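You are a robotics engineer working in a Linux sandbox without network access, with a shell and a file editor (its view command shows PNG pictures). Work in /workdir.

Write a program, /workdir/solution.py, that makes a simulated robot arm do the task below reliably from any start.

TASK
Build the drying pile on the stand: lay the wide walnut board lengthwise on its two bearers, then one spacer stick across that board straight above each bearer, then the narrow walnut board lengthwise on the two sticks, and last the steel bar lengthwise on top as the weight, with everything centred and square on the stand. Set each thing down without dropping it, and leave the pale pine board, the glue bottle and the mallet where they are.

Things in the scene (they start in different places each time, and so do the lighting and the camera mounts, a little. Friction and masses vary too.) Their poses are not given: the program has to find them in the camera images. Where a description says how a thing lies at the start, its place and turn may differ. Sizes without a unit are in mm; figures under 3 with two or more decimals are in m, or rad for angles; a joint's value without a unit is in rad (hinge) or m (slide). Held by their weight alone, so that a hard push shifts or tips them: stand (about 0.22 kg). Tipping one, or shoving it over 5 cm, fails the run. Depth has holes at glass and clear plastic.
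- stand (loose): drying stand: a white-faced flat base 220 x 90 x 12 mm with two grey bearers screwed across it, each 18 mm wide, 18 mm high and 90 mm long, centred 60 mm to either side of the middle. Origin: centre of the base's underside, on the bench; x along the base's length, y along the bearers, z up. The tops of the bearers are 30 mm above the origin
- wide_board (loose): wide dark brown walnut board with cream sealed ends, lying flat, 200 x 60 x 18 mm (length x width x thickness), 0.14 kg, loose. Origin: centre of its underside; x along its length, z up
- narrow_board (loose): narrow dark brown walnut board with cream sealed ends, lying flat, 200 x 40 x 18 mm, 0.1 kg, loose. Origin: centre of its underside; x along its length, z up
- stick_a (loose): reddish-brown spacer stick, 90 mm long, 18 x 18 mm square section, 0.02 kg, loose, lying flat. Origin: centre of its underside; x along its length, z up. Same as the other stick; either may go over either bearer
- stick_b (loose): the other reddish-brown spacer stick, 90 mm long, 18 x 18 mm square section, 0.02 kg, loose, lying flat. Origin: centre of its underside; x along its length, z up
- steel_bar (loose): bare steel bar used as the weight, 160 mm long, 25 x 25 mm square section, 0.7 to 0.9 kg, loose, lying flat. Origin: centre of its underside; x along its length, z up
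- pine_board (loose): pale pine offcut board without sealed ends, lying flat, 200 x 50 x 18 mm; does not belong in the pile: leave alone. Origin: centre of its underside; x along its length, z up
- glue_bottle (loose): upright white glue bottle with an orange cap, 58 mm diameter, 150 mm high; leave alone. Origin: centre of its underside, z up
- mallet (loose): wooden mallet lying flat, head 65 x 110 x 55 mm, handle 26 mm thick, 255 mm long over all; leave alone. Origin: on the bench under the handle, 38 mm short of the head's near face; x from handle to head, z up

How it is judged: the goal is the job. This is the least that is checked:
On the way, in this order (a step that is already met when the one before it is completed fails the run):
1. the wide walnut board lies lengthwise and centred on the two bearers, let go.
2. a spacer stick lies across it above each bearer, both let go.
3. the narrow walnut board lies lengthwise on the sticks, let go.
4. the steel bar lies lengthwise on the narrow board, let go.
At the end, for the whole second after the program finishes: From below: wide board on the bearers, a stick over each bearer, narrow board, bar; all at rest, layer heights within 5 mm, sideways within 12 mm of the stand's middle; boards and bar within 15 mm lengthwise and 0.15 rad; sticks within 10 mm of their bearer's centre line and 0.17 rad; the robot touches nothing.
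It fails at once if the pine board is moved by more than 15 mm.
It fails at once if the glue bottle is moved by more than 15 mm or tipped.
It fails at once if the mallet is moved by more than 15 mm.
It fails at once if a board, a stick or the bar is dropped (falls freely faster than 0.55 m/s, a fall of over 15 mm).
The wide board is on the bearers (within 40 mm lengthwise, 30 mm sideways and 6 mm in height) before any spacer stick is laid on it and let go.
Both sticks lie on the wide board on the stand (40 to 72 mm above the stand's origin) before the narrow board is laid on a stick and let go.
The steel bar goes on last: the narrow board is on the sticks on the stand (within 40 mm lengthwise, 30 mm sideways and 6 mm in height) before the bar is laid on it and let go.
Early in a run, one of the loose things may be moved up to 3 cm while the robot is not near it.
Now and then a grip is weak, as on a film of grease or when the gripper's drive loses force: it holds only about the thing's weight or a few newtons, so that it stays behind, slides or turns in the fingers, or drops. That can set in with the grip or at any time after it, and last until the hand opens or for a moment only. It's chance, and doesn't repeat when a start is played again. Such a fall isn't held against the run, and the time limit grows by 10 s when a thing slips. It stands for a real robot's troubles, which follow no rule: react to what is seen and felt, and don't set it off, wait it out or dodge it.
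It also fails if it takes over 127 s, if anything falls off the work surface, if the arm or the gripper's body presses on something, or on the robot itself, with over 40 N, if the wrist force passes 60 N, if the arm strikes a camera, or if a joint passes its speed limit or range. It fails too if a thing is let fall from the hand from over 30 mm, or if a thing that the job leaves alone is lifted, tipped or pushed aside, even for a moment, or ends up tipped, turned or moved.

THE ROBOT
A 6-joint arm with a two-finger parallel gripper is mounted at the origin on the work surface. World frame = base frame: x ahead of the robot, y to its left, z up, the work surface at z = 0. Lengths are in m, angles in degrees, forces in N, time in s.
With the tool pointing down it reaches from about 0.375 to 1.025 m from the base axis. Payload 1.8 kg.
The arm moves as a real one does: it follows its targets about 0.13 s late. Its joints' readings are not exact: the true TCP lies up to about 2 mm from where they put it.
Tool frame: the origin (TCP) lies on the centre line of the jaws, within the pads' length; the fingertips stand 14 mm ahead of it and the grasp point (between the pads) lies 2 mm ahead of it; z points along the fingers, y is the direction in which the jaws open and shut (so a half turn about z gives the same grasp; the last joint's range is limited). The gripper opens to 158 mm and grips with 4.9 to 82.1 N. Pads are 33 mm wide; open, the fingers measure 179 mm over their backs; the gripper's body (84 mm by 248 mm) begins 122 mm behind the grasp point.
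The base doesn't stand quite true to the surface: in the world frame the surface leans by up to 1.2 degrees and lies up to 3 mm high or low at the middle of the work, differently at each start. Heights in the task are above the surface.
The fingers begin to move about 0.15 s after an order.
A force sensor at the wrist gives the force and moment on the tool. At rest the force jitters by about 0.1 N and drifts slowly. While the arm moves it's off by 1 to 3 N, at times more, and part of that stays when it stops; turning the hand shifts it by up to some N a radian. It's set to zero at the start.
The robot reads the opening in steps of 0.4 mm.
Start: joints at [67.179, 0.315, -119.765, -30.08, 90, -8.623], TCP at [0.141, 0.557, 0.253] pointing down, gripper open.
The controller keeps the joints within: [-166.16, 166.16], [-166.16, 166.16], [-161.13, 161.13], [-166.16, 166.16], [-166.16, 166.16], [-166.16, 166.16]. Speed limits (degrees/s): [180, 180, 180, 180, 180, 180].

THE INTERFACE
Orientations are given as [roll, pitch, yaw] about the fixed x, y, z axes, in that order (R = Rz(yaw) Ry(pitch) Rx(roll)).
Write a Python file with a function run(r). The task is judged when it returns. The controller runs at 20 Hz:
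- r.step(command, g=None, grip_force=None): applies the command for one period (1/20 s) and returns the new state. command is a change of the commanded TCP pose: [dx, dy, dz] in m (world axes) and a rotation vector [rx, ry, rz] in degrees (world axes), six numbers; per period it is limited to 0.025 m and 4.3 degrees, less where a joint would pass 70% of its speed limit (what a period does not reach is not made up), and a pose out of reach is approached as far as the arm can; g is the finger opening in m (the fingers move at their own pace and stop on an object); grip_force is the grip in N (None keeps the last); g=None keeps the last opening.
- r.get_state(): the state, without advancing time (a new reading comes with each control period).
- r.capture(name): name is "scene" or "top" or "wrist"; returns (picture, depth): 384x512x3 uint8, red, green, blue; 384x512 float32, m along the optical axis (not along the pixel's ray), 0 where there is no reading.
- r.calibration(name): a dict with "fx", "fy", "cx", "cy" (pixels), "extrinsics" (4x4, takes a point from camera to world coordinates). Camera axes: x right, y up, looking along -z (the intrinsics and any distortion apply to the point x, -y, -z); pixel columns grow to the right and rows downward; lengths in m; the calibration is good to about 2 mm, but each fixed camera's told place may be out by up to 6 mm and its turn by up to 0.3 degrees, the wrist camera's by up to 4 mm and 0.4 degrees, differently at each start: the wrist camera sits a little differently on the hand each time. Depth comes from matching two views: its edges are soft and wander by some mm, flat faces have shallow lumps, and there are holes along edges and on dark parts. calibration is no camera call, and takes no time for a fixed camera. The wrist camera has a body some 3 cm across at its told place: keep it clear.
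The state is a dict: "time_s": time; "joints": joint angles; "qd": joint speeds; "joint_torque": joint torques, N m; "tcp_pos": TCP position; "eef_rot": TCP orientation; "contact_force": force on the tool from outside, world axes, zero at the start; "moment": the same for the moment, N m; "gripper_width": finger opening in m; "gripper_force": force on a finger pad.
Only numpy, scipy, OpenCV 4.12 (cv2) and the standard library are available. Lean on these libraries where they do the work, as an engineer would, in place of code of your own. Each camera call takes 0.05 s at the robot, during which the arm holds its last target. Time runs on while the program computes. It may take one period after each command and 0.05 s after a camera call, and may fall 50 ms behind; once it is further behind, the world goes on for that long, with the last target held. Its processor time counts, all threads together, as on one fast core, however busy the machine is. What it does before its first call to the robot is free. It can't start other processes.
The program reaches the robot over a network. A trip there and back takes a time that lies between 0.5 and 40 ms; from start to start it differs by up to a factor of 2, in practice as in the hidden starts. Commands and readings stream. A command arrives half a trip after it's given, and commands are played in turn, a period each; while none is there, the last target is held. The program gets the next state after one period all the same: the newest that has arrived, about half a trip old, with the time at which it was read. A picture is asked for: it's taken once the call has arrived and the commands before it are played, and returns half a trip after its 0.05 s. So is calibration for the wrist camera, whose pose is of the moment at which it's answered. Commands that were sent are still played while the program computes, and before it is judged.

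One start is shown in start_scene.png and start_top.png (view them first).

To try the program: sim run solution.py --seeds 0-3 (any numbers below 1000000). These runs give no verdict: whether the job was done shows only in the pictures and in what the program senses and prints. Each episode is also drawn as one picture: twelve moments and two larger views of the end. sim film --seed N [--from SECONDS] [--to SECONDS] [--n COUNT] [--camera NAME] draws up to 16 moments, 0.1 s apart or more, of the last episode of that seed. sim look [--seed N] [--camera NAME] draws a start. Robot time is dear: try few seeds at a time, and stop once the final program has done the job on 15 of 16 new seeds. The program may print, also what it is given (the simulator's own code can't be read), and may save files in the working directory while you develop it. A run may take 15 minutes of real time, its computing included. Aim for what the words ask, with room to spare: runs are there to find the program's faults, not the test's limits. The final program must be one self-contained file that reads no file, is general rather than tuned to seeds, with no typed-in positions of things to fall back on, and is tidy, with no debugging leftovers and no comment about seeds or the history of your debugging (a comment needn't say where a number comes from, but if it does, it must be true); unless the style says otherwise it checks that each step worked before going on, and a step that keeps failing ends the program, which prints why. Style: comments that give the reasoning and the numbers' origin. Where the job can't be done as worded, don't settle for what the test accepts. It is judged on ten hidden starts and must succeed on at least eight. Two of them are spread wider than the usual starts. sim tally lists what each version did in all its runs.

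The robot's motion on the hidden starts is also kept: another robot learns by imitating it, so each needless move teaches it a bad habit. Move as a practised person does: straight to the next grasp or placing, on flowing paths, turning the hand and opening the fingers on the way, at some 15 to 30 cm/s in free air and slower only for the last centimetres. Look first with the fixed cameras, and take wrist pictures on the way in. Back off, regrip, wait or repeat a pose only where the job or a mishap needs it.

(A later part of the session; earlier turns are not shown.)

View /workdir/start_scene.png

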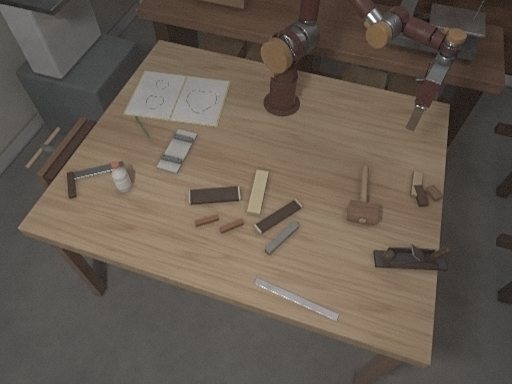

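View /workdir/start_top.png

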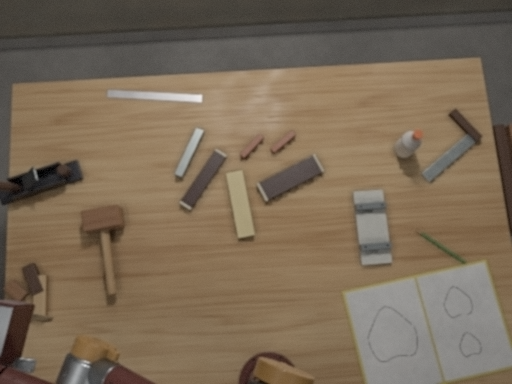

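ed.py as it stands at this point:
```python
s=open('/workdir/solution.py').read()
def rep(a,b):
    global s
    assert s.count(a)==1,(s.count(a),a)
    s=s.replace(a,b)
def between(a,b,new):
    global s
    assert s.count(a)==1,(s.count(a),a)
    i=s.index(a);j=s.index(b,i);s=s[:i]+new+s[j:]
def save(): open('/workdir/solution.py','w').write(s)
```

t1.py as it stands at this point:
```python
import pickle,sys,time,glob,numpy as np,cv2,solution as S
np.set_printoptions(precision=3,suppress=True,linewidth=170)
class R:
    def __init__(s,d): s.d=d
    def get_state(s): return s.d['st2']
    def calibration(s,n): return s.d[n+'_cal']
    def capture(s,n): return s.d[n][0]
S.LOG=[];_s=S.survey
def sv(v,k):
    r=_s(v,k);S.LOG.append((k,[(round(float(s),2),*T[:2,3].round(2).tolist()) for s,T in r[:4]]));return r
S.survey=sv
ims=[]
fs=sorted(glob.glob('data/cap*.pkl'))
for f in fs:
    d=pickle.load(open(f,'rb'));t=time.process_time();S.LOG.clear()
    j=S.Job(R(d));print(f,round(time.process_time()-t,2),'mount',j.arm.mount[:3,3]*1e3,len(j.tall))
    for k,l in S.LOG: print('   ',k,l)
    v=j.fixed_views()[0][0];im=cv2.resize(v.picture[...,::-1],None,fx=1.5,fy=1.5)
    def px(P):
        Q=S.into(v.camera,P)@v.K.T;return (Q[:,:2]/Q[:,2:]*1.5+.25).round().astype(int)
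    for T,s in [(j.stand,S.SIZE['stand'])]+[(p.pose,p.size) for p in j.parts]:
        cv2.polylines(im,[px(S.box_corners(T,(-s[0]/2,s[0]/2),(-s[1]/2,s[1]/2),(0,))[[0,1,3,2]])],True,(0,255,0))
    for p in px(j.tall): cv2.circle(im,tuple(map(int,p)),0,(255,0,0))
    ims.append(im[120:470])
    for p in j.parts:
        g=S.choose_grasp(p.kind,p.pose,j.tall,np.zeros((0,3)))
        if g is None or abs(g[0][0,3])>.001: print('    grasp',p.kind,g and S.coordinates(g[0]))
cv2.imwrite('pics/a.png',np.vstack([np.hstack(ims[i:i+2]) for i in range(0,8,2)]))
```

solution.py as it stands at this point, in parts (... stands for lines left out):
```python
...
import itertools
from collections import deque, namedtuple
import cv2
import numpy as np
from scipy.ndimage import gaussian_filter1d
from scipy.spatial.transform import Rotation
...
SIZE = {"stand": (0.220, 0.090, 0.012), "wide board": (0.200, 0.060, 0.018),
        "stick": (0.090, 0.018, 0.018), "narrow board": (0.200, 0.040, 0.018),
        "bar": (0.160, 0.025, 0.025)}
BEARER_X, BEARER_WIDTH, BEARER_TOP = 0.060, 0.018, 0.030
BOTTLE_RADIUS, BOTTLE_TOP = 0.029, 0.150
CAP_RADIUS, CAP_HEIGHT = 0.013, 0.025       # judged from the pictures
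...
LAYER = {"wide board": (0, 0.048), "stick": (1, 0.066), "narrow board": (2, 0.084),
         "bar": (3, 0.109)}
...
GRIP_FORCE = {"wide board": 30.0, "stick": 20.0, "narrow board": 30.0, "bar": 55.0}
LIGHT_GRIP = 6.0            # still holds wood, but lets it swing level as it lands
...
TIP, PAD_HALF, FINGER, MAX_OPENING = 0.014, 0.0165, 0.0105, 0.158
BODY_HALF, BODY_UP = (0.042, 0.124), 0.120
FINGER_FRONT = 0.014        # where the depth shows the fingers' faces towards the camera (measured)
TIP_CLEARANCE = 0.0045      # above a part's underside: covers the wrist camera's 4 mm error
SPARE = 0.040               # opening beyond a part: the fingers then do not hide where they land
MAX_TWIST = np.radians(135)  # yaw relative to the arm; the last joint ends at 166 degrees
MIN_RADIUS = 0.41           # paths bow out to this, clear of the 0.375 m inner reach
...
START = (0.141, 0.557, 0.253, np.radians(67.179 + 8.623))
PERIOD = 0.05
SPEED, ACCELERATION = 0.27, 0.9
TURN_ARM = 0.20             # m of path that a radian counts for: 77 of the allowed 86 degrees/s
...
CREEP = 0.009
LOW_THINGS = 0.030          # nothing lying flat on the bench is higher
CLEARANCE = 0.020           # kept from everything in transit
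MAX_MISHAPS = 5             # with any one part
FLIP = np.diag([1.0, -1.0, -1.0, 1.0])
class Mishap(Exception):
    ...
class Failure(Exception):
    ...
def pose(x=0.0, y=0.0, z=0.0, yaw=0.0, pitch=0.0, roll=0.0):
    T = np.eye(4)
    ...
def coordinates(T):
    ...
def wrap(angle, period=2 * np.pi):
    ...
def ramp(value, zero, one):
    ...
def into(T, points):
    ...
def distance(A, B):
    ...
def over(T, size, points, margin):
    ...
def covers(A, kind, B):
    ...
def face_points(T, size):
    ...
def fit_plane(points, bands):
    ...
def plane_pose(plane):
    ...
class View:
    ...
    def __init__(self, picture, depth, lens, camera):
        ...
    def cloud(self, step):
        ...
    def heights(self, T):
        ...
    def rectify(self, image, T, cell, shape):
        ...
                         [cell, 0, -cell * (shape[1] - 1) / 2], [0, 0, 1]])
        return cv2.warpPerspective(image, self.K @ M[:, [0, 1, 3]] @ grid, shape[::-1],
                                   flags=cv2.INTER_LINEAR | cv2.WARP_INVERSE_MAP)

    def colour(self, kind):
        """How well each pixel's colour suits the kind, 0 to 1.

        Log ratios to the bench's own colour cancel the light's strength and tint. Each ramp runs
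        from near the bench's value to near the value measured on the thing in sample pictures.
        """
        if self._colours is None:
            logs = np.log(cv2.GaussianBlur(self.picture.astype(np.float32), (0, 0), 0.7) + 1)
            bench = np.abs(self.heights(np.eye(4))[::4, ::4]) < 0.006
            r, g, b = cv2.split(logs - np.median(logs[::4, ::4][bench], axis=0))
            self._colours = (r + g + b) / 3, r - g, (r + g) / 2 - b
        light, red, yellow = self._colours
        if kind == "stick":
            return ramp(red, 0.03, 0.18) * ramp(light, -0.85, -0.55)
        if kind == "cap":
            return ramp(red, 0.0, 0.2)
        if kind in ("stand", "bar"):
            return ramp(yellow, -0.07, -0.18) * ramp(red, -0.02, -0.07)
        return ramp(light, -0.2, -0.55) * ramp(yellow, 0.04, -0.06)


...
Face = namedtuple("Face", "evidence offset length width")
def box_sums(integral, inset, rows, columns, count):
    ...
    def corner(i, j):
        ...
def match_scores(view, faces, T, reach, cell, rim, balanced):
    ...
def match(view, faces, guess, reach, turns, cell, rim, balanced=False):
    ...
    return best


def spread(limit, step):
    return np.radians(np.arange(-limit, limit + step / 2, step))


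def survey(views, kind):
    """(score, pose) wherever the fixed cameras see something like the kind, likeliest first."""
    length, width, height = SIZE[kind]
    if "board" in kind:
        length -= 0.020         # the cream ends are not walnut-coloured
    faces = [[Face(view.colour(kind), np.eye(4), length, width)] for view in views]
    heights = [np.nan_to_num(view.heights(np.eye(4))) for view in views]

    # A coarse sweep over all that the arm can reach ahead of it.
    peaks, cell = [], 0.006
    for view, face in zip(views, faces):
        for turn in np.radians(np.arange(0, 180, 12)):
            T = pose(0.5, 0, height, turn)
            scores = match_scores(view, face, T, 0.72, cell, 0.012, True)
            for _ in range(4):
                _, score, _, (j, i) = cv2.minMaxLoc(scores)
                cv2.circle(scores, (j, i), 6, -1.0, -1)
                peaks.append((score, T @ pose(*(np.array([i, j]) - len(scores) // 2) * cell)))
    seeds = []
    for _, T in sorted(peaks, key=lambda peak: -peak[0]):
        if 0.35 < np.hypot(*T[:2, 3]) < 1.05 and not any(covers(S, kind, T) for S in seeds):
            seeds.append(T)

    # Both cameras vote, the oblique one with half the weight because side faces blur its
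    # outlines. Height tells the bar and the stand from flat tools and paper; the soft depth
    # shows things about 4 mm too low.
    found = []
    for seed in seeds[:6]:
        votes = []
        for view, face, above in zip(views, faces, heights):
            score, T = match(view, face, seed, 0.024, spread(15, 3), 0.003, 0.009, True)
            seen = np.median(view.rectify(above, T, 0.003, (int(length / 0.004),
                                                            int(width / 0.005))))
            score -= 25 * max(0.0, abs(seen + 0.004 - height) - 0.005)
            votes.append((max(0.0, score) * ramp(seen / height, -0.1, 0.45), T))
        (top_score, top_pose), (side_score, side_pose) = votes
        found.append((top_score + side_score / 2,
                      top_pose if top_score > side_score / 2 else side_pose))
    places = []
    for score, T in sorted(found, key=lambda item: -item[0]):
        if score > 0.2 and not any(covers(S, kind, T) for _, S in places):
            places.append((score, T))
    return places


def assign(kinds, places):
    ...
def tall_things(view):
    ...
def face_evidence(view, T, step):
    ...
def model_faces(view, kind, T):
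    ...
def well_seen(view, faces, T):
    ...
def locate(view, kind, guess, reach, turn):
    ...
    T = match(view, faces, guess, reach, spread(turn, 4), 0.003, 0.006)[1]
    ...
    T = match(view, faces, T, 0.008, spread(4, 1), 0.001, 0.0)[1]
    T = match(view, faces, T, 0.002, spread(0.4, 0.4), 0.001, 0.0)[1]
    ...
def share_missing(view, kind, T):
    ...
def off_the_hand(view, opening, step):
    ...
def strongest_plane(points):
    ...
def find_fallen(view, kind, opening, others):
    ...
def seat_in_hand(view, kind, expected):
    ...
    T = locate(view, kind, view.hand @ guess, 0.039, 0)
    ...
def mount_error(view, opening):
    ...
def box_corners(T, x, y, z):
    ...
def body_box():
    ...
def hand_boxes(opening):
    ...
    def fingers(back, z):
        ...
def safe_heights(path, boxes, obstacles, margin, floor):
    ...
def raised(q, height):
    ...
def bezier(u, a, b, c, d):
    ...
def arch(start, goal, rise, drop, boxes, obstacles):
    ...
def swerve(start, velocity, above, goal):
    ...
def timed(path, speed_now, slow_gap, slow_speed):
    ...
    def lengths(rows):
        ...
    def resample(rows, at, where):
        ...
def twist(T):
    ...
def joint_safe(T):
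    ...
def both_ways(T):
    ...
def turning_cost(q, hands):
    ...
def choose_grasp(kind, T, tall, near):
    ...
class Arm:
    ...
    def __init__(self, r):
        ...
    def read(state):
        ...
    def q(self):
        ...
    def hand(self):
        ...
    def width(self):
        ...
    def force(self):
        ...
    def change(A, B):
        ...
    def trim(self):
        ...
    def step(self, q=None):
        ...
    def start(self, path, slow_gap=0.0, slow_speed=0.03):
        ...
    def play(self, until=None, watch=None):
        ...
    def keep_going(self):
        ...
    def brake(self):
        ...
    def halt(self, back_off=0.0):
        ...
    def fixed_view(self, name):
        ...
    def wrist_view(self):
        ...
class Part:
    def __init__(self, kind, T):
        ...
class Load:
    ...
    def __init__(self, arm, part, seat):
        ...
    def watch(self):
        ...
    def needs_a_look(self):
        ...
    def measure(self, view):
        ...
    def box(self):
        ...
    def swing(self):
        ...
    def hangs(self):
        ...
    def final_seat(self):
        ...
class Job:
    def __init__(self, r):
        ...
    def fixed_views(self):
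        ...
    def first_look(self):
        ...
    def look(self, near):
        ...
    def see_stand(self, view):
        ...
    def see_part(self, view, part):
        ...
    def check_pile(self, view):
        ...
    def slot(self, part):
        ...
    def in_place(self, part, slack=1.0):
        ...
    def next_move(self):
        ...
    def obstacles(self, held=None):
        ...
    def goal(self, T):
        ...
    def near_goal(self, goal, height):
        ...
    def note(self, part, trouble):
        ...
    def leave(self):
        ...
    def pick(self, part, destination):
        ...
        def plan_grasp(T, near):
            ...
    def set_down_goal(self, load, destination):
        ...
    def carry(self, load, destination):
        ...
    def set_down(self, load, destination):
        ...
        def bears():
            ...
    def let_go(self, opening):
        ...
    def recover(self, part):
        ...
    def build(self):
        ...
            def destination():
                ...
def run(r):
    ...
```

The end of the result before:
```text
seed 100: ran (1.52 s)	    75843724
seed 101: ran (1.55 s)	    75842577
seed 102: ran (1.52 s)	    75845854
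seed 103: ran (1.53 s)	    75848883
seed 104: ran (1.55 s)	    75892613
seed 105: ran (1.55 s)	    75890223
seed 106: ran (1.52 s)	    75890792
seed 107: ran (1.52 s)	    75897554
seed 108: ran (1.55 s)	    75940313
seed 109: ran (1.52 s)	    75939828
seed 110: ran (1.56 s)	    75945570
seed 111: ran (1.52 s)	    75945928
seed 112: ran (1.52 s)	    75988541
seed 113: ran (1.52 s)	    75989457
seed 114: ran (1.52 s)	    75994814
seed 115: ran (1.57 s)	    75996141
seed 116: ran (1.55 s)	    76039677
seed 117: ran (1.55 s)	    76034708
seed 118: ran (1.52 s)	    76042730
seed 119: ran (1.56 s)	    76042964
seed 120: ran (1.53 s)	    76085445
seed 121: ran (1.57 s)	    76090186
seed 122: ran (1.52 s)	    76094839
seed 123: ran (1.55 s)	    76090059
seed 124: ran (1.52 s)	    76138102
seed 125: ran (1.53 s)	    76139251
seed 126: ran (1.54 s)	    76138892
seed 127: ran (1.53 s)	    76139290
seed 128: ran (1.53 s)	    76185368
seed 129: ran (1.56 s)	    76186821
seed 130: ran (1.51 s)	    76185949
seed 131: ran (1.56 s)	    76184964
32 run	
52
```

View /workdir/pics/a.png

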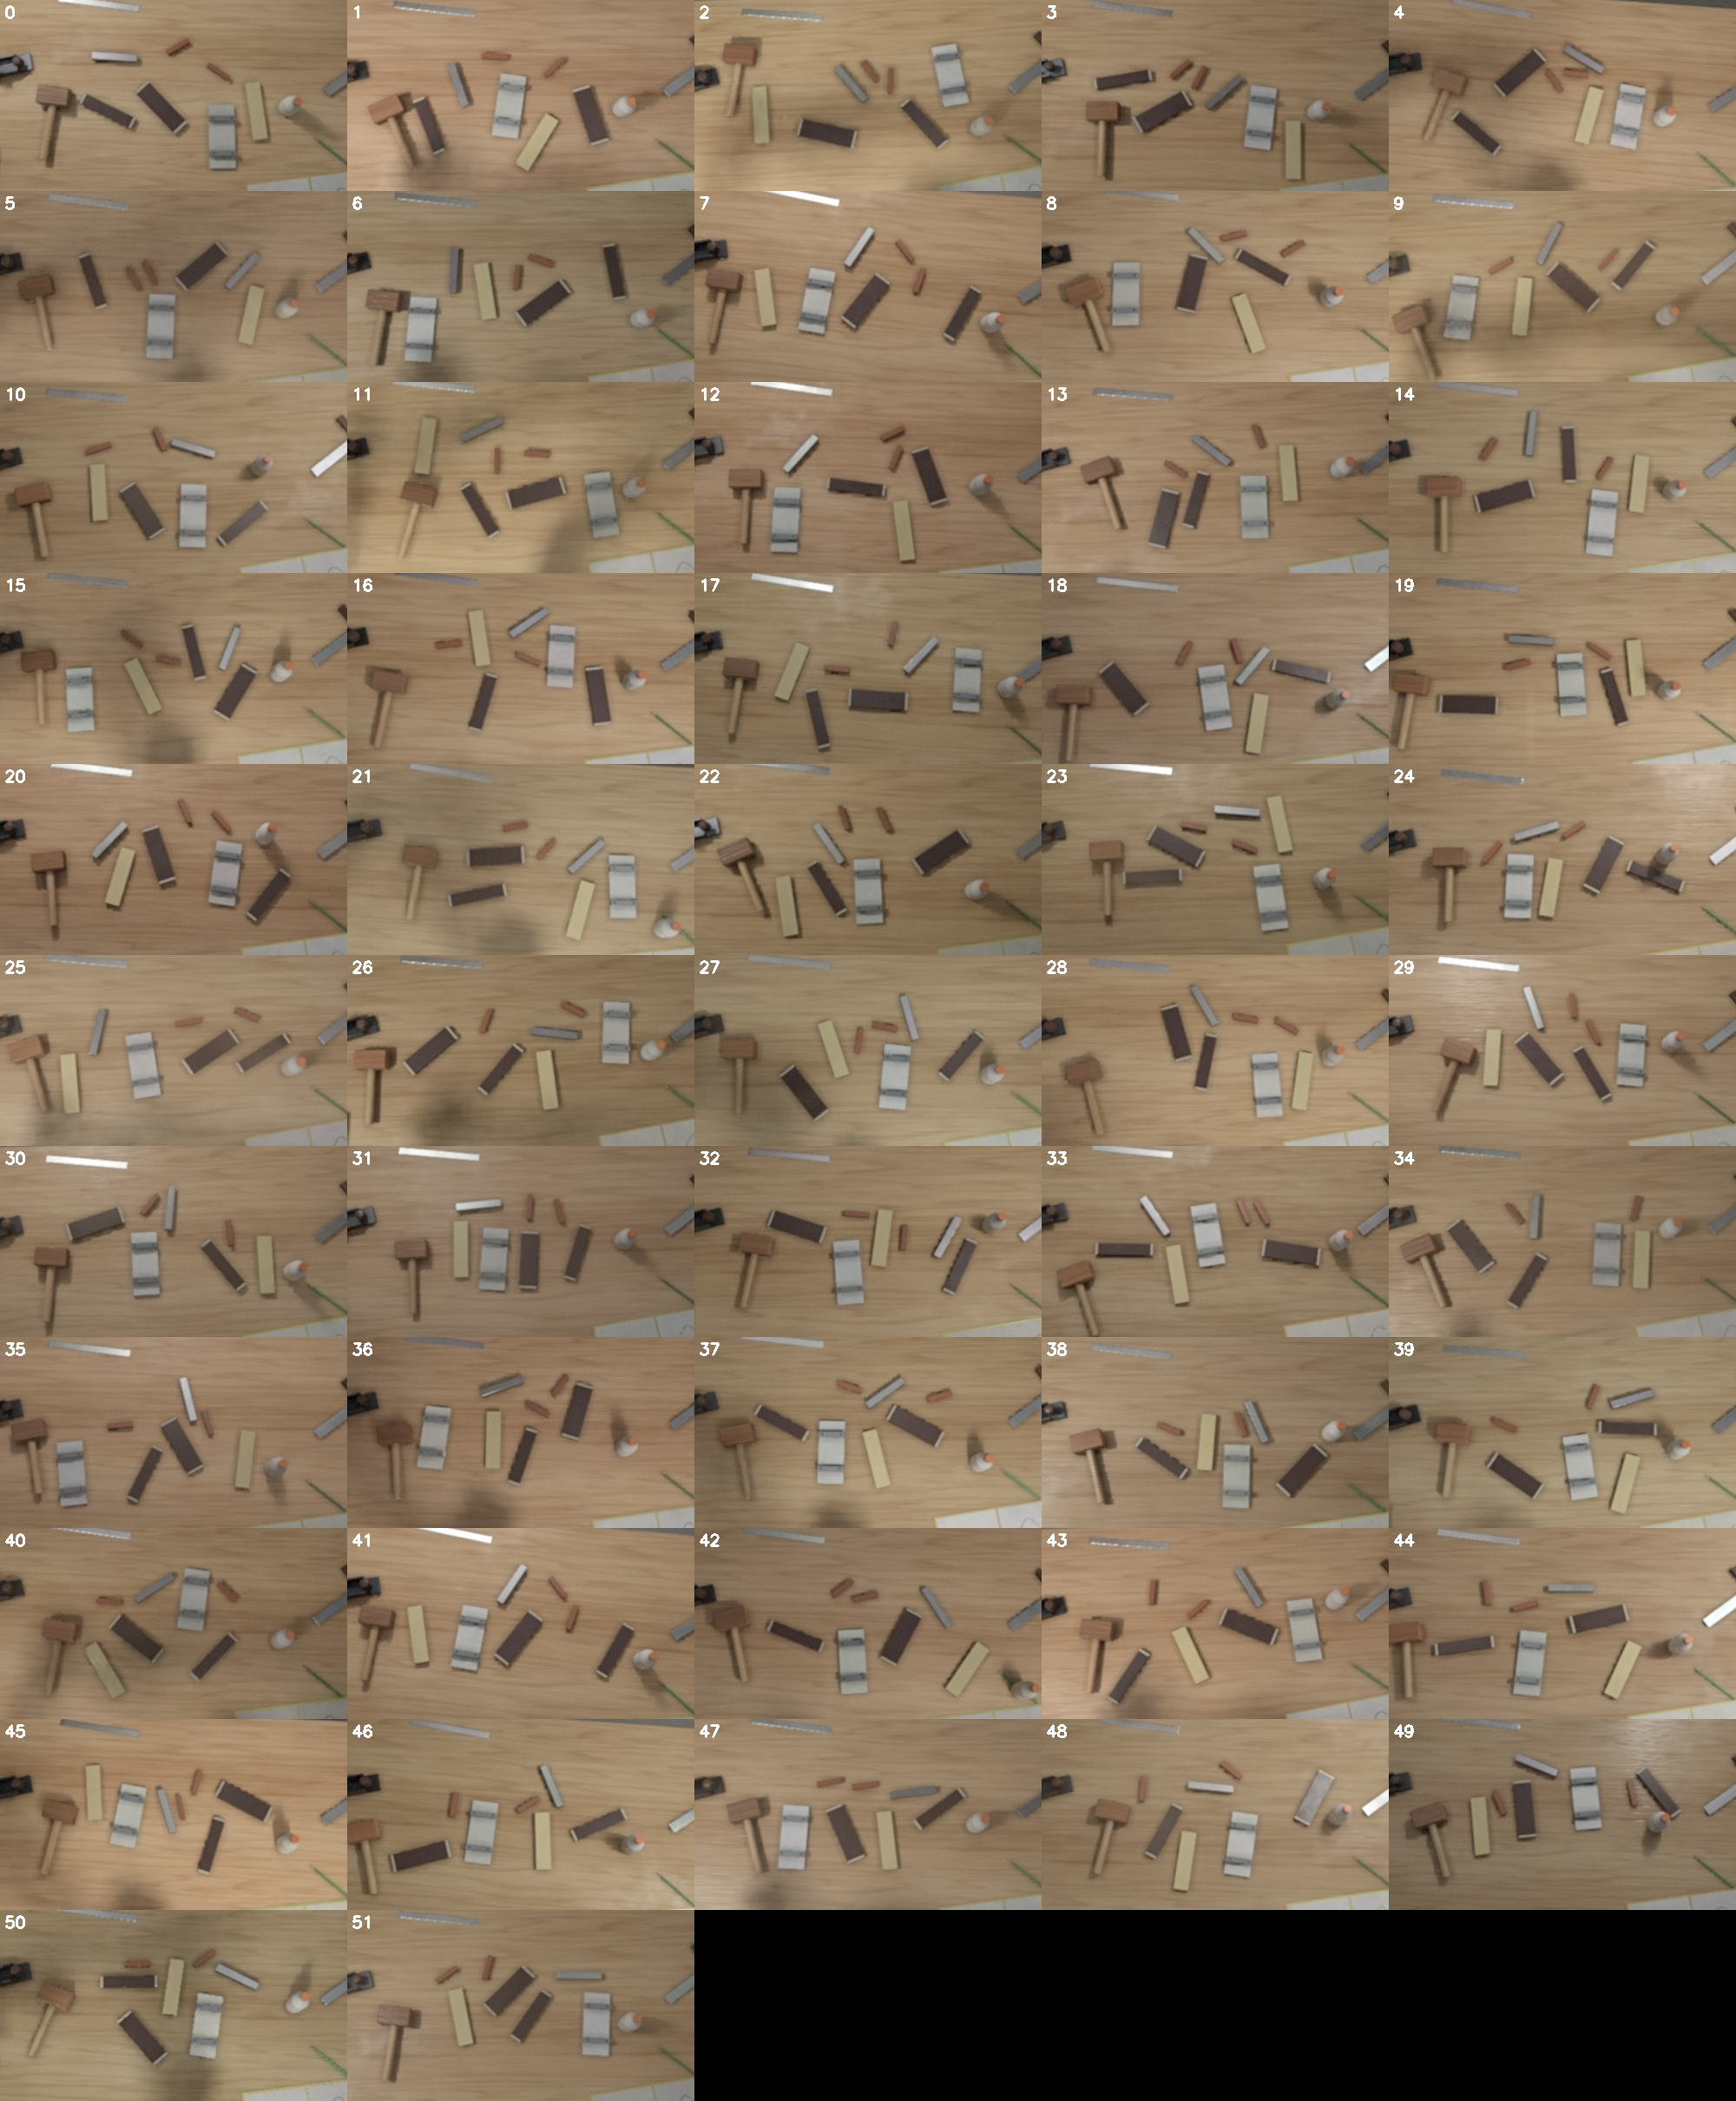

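```bash
cd /workdir; python3 - <<'E'
from ed import *
between("            logs = np.log","            self._colours = (r","""            logs = np.log(cv2.GaussianBlur(self.picture.astype(np.float32), (0, 0), 0.7) + 1)
            few = logs[::4, ::4]
            bench = np.abs(self.heights(np.eye(4))[::4, ::4]) < 0.005
            usual = np.median(few[bench], axis=0)
            weight = bench.astype(np.float32)[..., None]
            local = cv2.GaussianBlur((few - usual) * weight, (0, 0), 5) / (
                cv2.GaussianBlur(weight, (0, 0), 5)[..., None] + 0.02)
            r, g, b = cv2.split(logs - cv2.resize(usual + local, self.depth.shape[::-1]))
""")
rep("""Log ratios to the bench's own colour cancel the light's strength and tint. Each ramp runs
        from near the bench's value to near the value measured on the thing in sample pictures.""","""Log ratios to the bench round about cancel the light's strength and tint. Each ramp runs
        from near the bench's value to near the value measured on the thing in sample pictures.""")
rep("""        return ramp(light, -0.2, -0.45) * ramp(yellow, 0.05, -0.03)""" if 0 else """        return ramp(light, -0.2, -0.55) * ramp(yellow, 0.04, -0.06)""","""        # Walnut is dark, or grey where it glares; either way it is less yellow than a shadow.
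        return ramp(-0.4 * light - 1.5 * yellow, 0.1, 0.35) * ramp(yellow, 0.03, -0.05)""")
between("    # Both cameras vote","    places = []","""    # Both cameras vote, and the better view counts most, since glare seldom spoils both. The
    # top one gives the pose if it can: side faces blur the oblique one's outlines.
    found = []
    for seed in seeds[:6]:
        votes = []
        for view, face, above in zip(views, faces, heights):
            score, T = match(view, face, seed, 0.024, spread(15, 3), 0.003, 0.009, True)
            seen = view.rectify(above, T, 0.003, (int(length / 0.004), int(width / 0.005)))
            votes.append((max(0.0, score) * height_fit(seen, kind), T))
        (top_score, top_pose), (side_score, side_pose) = votes
        found.append((max(top_score, side_score) + min(top_score, side_score) / 2,
                      top_pose if top_score > 0.6 * side_score else side_pose))
""")
rep("def survey(","""def height_fit(seen, kind):
    \"\"\"How well a fixed camera's heights over a place suit the kind, 0 to 1.

    This tells the parts from flat tools and paper, and from things with handles on top. The
    soft depth shows a narrow part several mm too low, and has lumps of some 5 mm.
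    \"\"\"
    height = SIZE[kind][2]
    top = BEARER_TOP if kind == "stand" else height
    middle, high = np.percentile(seen, (50, 90))
    return ramp(middle / height, 0.1, 0.55) * ramp(high - top, 0.025, 0.008)


def survey(""")
save()
E
cat > t1.py <<'E'
import pickle,sys,time,glob,itertools,numpy as np,cv2,solution as S
from multiprocessing import Pool
np.set_printoptions(precision=2,suppress=True,linewidth=170)
class R:
    def __init__(s,d): s.d=d
    def get_state(s): return s.d['st2']
    def calibration(s,n): return s.d[n+'_cal']
    def capture(s,n): return s.d[n][0]
A=S.assign;M={}
def asg(kinds,places):
    t=A(kinds,places);M['s']=[];M['m']=[]
    def total(t): return sum(next(s for s,P in places[k] if P is T) for k,T in t)
    for k,T in t:
        M['s'].append(next(s for s,P in places[k] if P is T));p=dict(places);p[k]=[x for x in p[k] if x[1] is not T]
        try: M['m'].append(total(t)-total(A(kinds,p)))
        except S.Failure: M['m'].append(9)
    return t
S.assign=asg
def one(a):
    i,f=a;d=pickle.load(open(f,'rb'))
    try: j=S.Job(R(d))
    except S.Failure as e: return '%d FAIL %s'%(i,e),np.zeros((220,400,3),'u1')
    o='%2d %s %s'%(i,np.array(M['s']),np.array(M['m']))
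    v=j.fixed_views()[0][0];im=v.picture[...,::-1].copy()
    def px(P):
        Q=S.into(v.camera,P)@v.K.T;return (Q[:,:2]/Q[:,2:]).round().astype(int)
    for T,s,c in [(j.stand,S.SIZE['stand'],(0,0,0))]+[(p.pose,p.size,[(0,255,0),(255,255,0),(0,0,255),(255,0,255)][p.rank]) for p in j.parts]:
        cv2.polylines(im,[px(S.box_corners(T,(-s[0]/2,s[0]/2),(-s[1]/2,s[1]/2),(0,))[[0,1,3,2]])],True,c)
    for p in px(j.tall[:24]): cv2.circle(im,tuple(map(int,p)),0,(255,0,0))
    for p in j.parts:
        g=S.choose_grasp(p.kind,p.pose,j.tall,np.zeros((0,3)))
        if g is None or abs(g[0]-np.eye(4))[0].max()>.001: o+='  %s %s'%(p.kind,g and S.coordinates(np.linalg.inv(g[0]))[[0,4]])
    im=im[80:300,60:460].copy();cv2.putText(im,str(i),(5,20),0,.6,(255,255,255),2)
    return o,im
r=Pool(4).map(one,list(enumerate(sorted(glob.glob('data/cap*.pkl')))))
for o,_ in r: print(o)
im=[x[1] for x in r]
while len(im)%5: im.append(im[0]*0)
cv2.imwrite('pics/a.png',np.vstack([np.hstack(im[i:i+5]) for i in range(0,len(im),5)]))
E
OMP_NUM_THREADS=1 python3 t1.py
```

View /workdir/pics/a.png

```text
 0 [1.23 1.07 1.02 0.9  1.02 1.09] [9.   0.47 9.   9.   0.28 0.6 ]
 1 [1.23 1.05 0.73 0.65 1.05 1.07] [0.88 0.54 9.   9.   0.32 0.54]  wide board [ 0.07 -0.  ]
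 2 [1.16 1.09 0.94 0.89 1.   1.09] [9.   0.31 9.   9.   0.12 0.64]
 3 [1.09 1.09 0.91 0.9  0.99 1.08] [9.   0.64 9.   9.   0.38 0.8 ]
 4 [1.16 1.04 0.66 0.62 1.04 1.04] [0.7 0.3 9.  9.  0.1 0.6]
 5 [1.15 1.15 0.64 0.62 0.99 1.14] [0.9  0.76 9.   9.   0.45 0.89]
 6 [1.26 1.12 0.91 0.88 1.03 1.12] [0.82 0.36 9.   9.   0.15 0.67]
 7 [1.21 1.07 0.77 0.71 0.98 1.  ] [9.   0.53 9.   9.   0.32 0.72]  narrow board [ 0.07 -0.  ]
 8 [1.23 1.09 0.7  0.66 1.04 1.09] [0.88 0.77 9.   9.   0.51 0.62]
 9 [1.25 1.09 0.85 0.81 1.09 1.18] [0.78 0.56 9.   9.   0.3  0.73]
10 [1.26 1.11 0.91 0.8  1.   1.07] [0.91 0.72 9.   9.   0.5  0.5 ]
11 [1.22 1.15 0.91 0.91 1.1  1.13] [9.   0.54 9.   9.   0.24 0.62]
12 [1.19 1.03 0.65 0.59 1.04 0.99] [0.74 0.22 9.   9.   0.02 0.42]
13 [1.24 1.07 0.82 0.73 1.08 1.07] [1.01 0.54 9.   9.   0.33 0.62]
14 [1.26 1.11 0.88 0.86 1.1  1.13] [0.84 0.55 0.47 0.45 0.35 0.63]
15 [1.15 1.17 0.8  0.61 1.09 1.03] [0.76 0.71 9.   9.   0.5  0.79]
16 [1.23 1.08 0.76 0.58 1.07 0.92] [0.66 0.37 9.   9.   0.26 0.39]  wide board [-0.04 -0.  ]
17 [1.18 1.04 0.82 0.75 0.99 0.98] [0.89 0.18 9.   9.   0.01 0.58]
18 [1.22 1.12 0.84 0.75 1.1  0.98] [0.72 0.66 9.   9.   0.64 0.64]
19 [1.27 1.07 0.83 0.72 1.13 1.11] [0.8  0.66 9.   9.   0.48 0.75]
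20 [1.15 1.1  0.85 0.76 0.99 1.05] [0.78 0.43 9.   9.   0.16 0.69]
21 [1.19 1.08 0.83 0.81 0.97 1.11] [0.97 0.62 9.   9.   0.4  0.74]
22 [1.22 1.03 0.89 0.87 1.08 1.12] [0.79 0.36 9.   9.   0.19 0.68]
23 [1.21 1.11 0.89 0.76 1.02 1.01] [0.74 0.48 9.   9.   0.22 0.65]
24 [1.23 1.11 0.85 0.85 0.99 1.02] [0.73 0.63 9.   9.   0.47 0.67]  narrow board [ 0.07 -0.  ]
25 [1.26 1.14 0.86 0.82 0.96 1.17] [1.02 0.72 9.   9.   0.42 0.71]  narrow board [ 0.03 -0.  ]
26 [1.1  1.13 0.86 0.75 1.04 1.07] [0.61 0.55 9.   9.   0.26 0.52]
27 [1.16 1.13 0.73 0.65 1.11 1.09] [0.73 0.44 9.   9.   0.25 0.58]  narrow board [ 0.07 -0.  ]
28 [1.14 1.14 0.66 0.59 1.11 1.1 ] [0.75 0.68 9.   9.   0.39 0.74]
29 [1.18 1.15 0.9  0.86 1.03 1.11] [0.87 0.47 9.   9.   0.12 0.66]
30 [1.24 1.16 0.84 0.76 0.97 1.09] [0.93 0.69 9.   9.   0.24 0.79]
31 [1.29 1.12 0.73 0.71 1.   1.03] [1.05 0.48 9.   9.   0.11 0.68]
32 [1.2  1.09 0.88 0.72 1.12 1.02] [0.77 0.62 0.59 0.43 0.43 0.61]
33 [1.21 1.13 0.62 0.53 1.08 1.04] [0.84 0.69 9.   9.   0.55 9.  ]
34 [1.25 1.16 0.68 0.6  1.02 1.1 ] [0.85 0.58 9.   9.   0.21 0.7 ]  stick [-0.01 -0.17]
35 [1.19 1.05 0.59 0.58 0.95 1.01] [0.66 0.46 9.   9.   0.31 0.52]
36 [1.22 1.11 0.67 0.57 1.01 0.98] [0.79 0.48 9.   9.   0.2  0.52]
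37 [1.22 1.02 0.73 0.59 1.13 1.  ] [1.   0.65 9.   9.   0.65 0.77]
38 [1.11 1.05 0.86 0.8  1.   1.  ] [9.   0.58 9.   9.   0.5  0.61]
39 [1.25 1.16 0.56 0.74 0.98 1.  ] [9.   0.69 0.16 0.34 0.51 0.74]
40 [1.2  1.09 0.75 0.6  1.   1.09] [0.85 0.5  9.   9.   0.21 0.75]
41 [1.19 1.07 0.65 0.78 1.   1.01] [0.88 0.42 9.   9.   0.2  0.68]  narrow board [ 0.07 -0.  ]
42 [1.22 1.02 0.68 0.68 1.06 0.97] [0.73 0.46 0.37 0.37 0.28 0.63]
43 [1.22 1.17 0.82 0.81 1.08 1.05] [0.77 0.55 9.   9.   0.25 0.67]
44 [1.17 1.09 0.85 0.73 1.1  1.08] [0.65 0.56 9.   9.   0.56 0.7 ]
45 [1.23 1.07 0.63 0.57 0.94 1.05] [9.   0.56 9.   9.   0.29 0.76]
46 [1.19 1.11 0.73 0.72 1.03 1.04] [0.61 0.53 9.   9.   0.33 0.6 ]  narrow board [ 0.01 -0.  ]
47 [1.24 1.13 0.88 0.9  1.05 1.14] [0.74 0.38 9.   9.   0.05 0.57]  narrow board [ 0.01 -0.  ]
48 [1.22 1.05 0.76 0.67 1.11 1.04] [0.68 0.62 0.32 0.23 0.62 0.73]  wide board [-0.05 -0.  ]
49 [1.24 1.04 0.79 0.75 1.06 1.02] [1.01 0.66 9.   9.   0.45 0.75]
50 [1.19 0.95 0.85 0.84 1.01 1.03] [0.9  0.55 9.   9.   0.54 0.56]
51 [1.13 1.14 0.85 0.84 1.1  1.07] [0.66 0.55 9.   9.   0.24 0.46]
```

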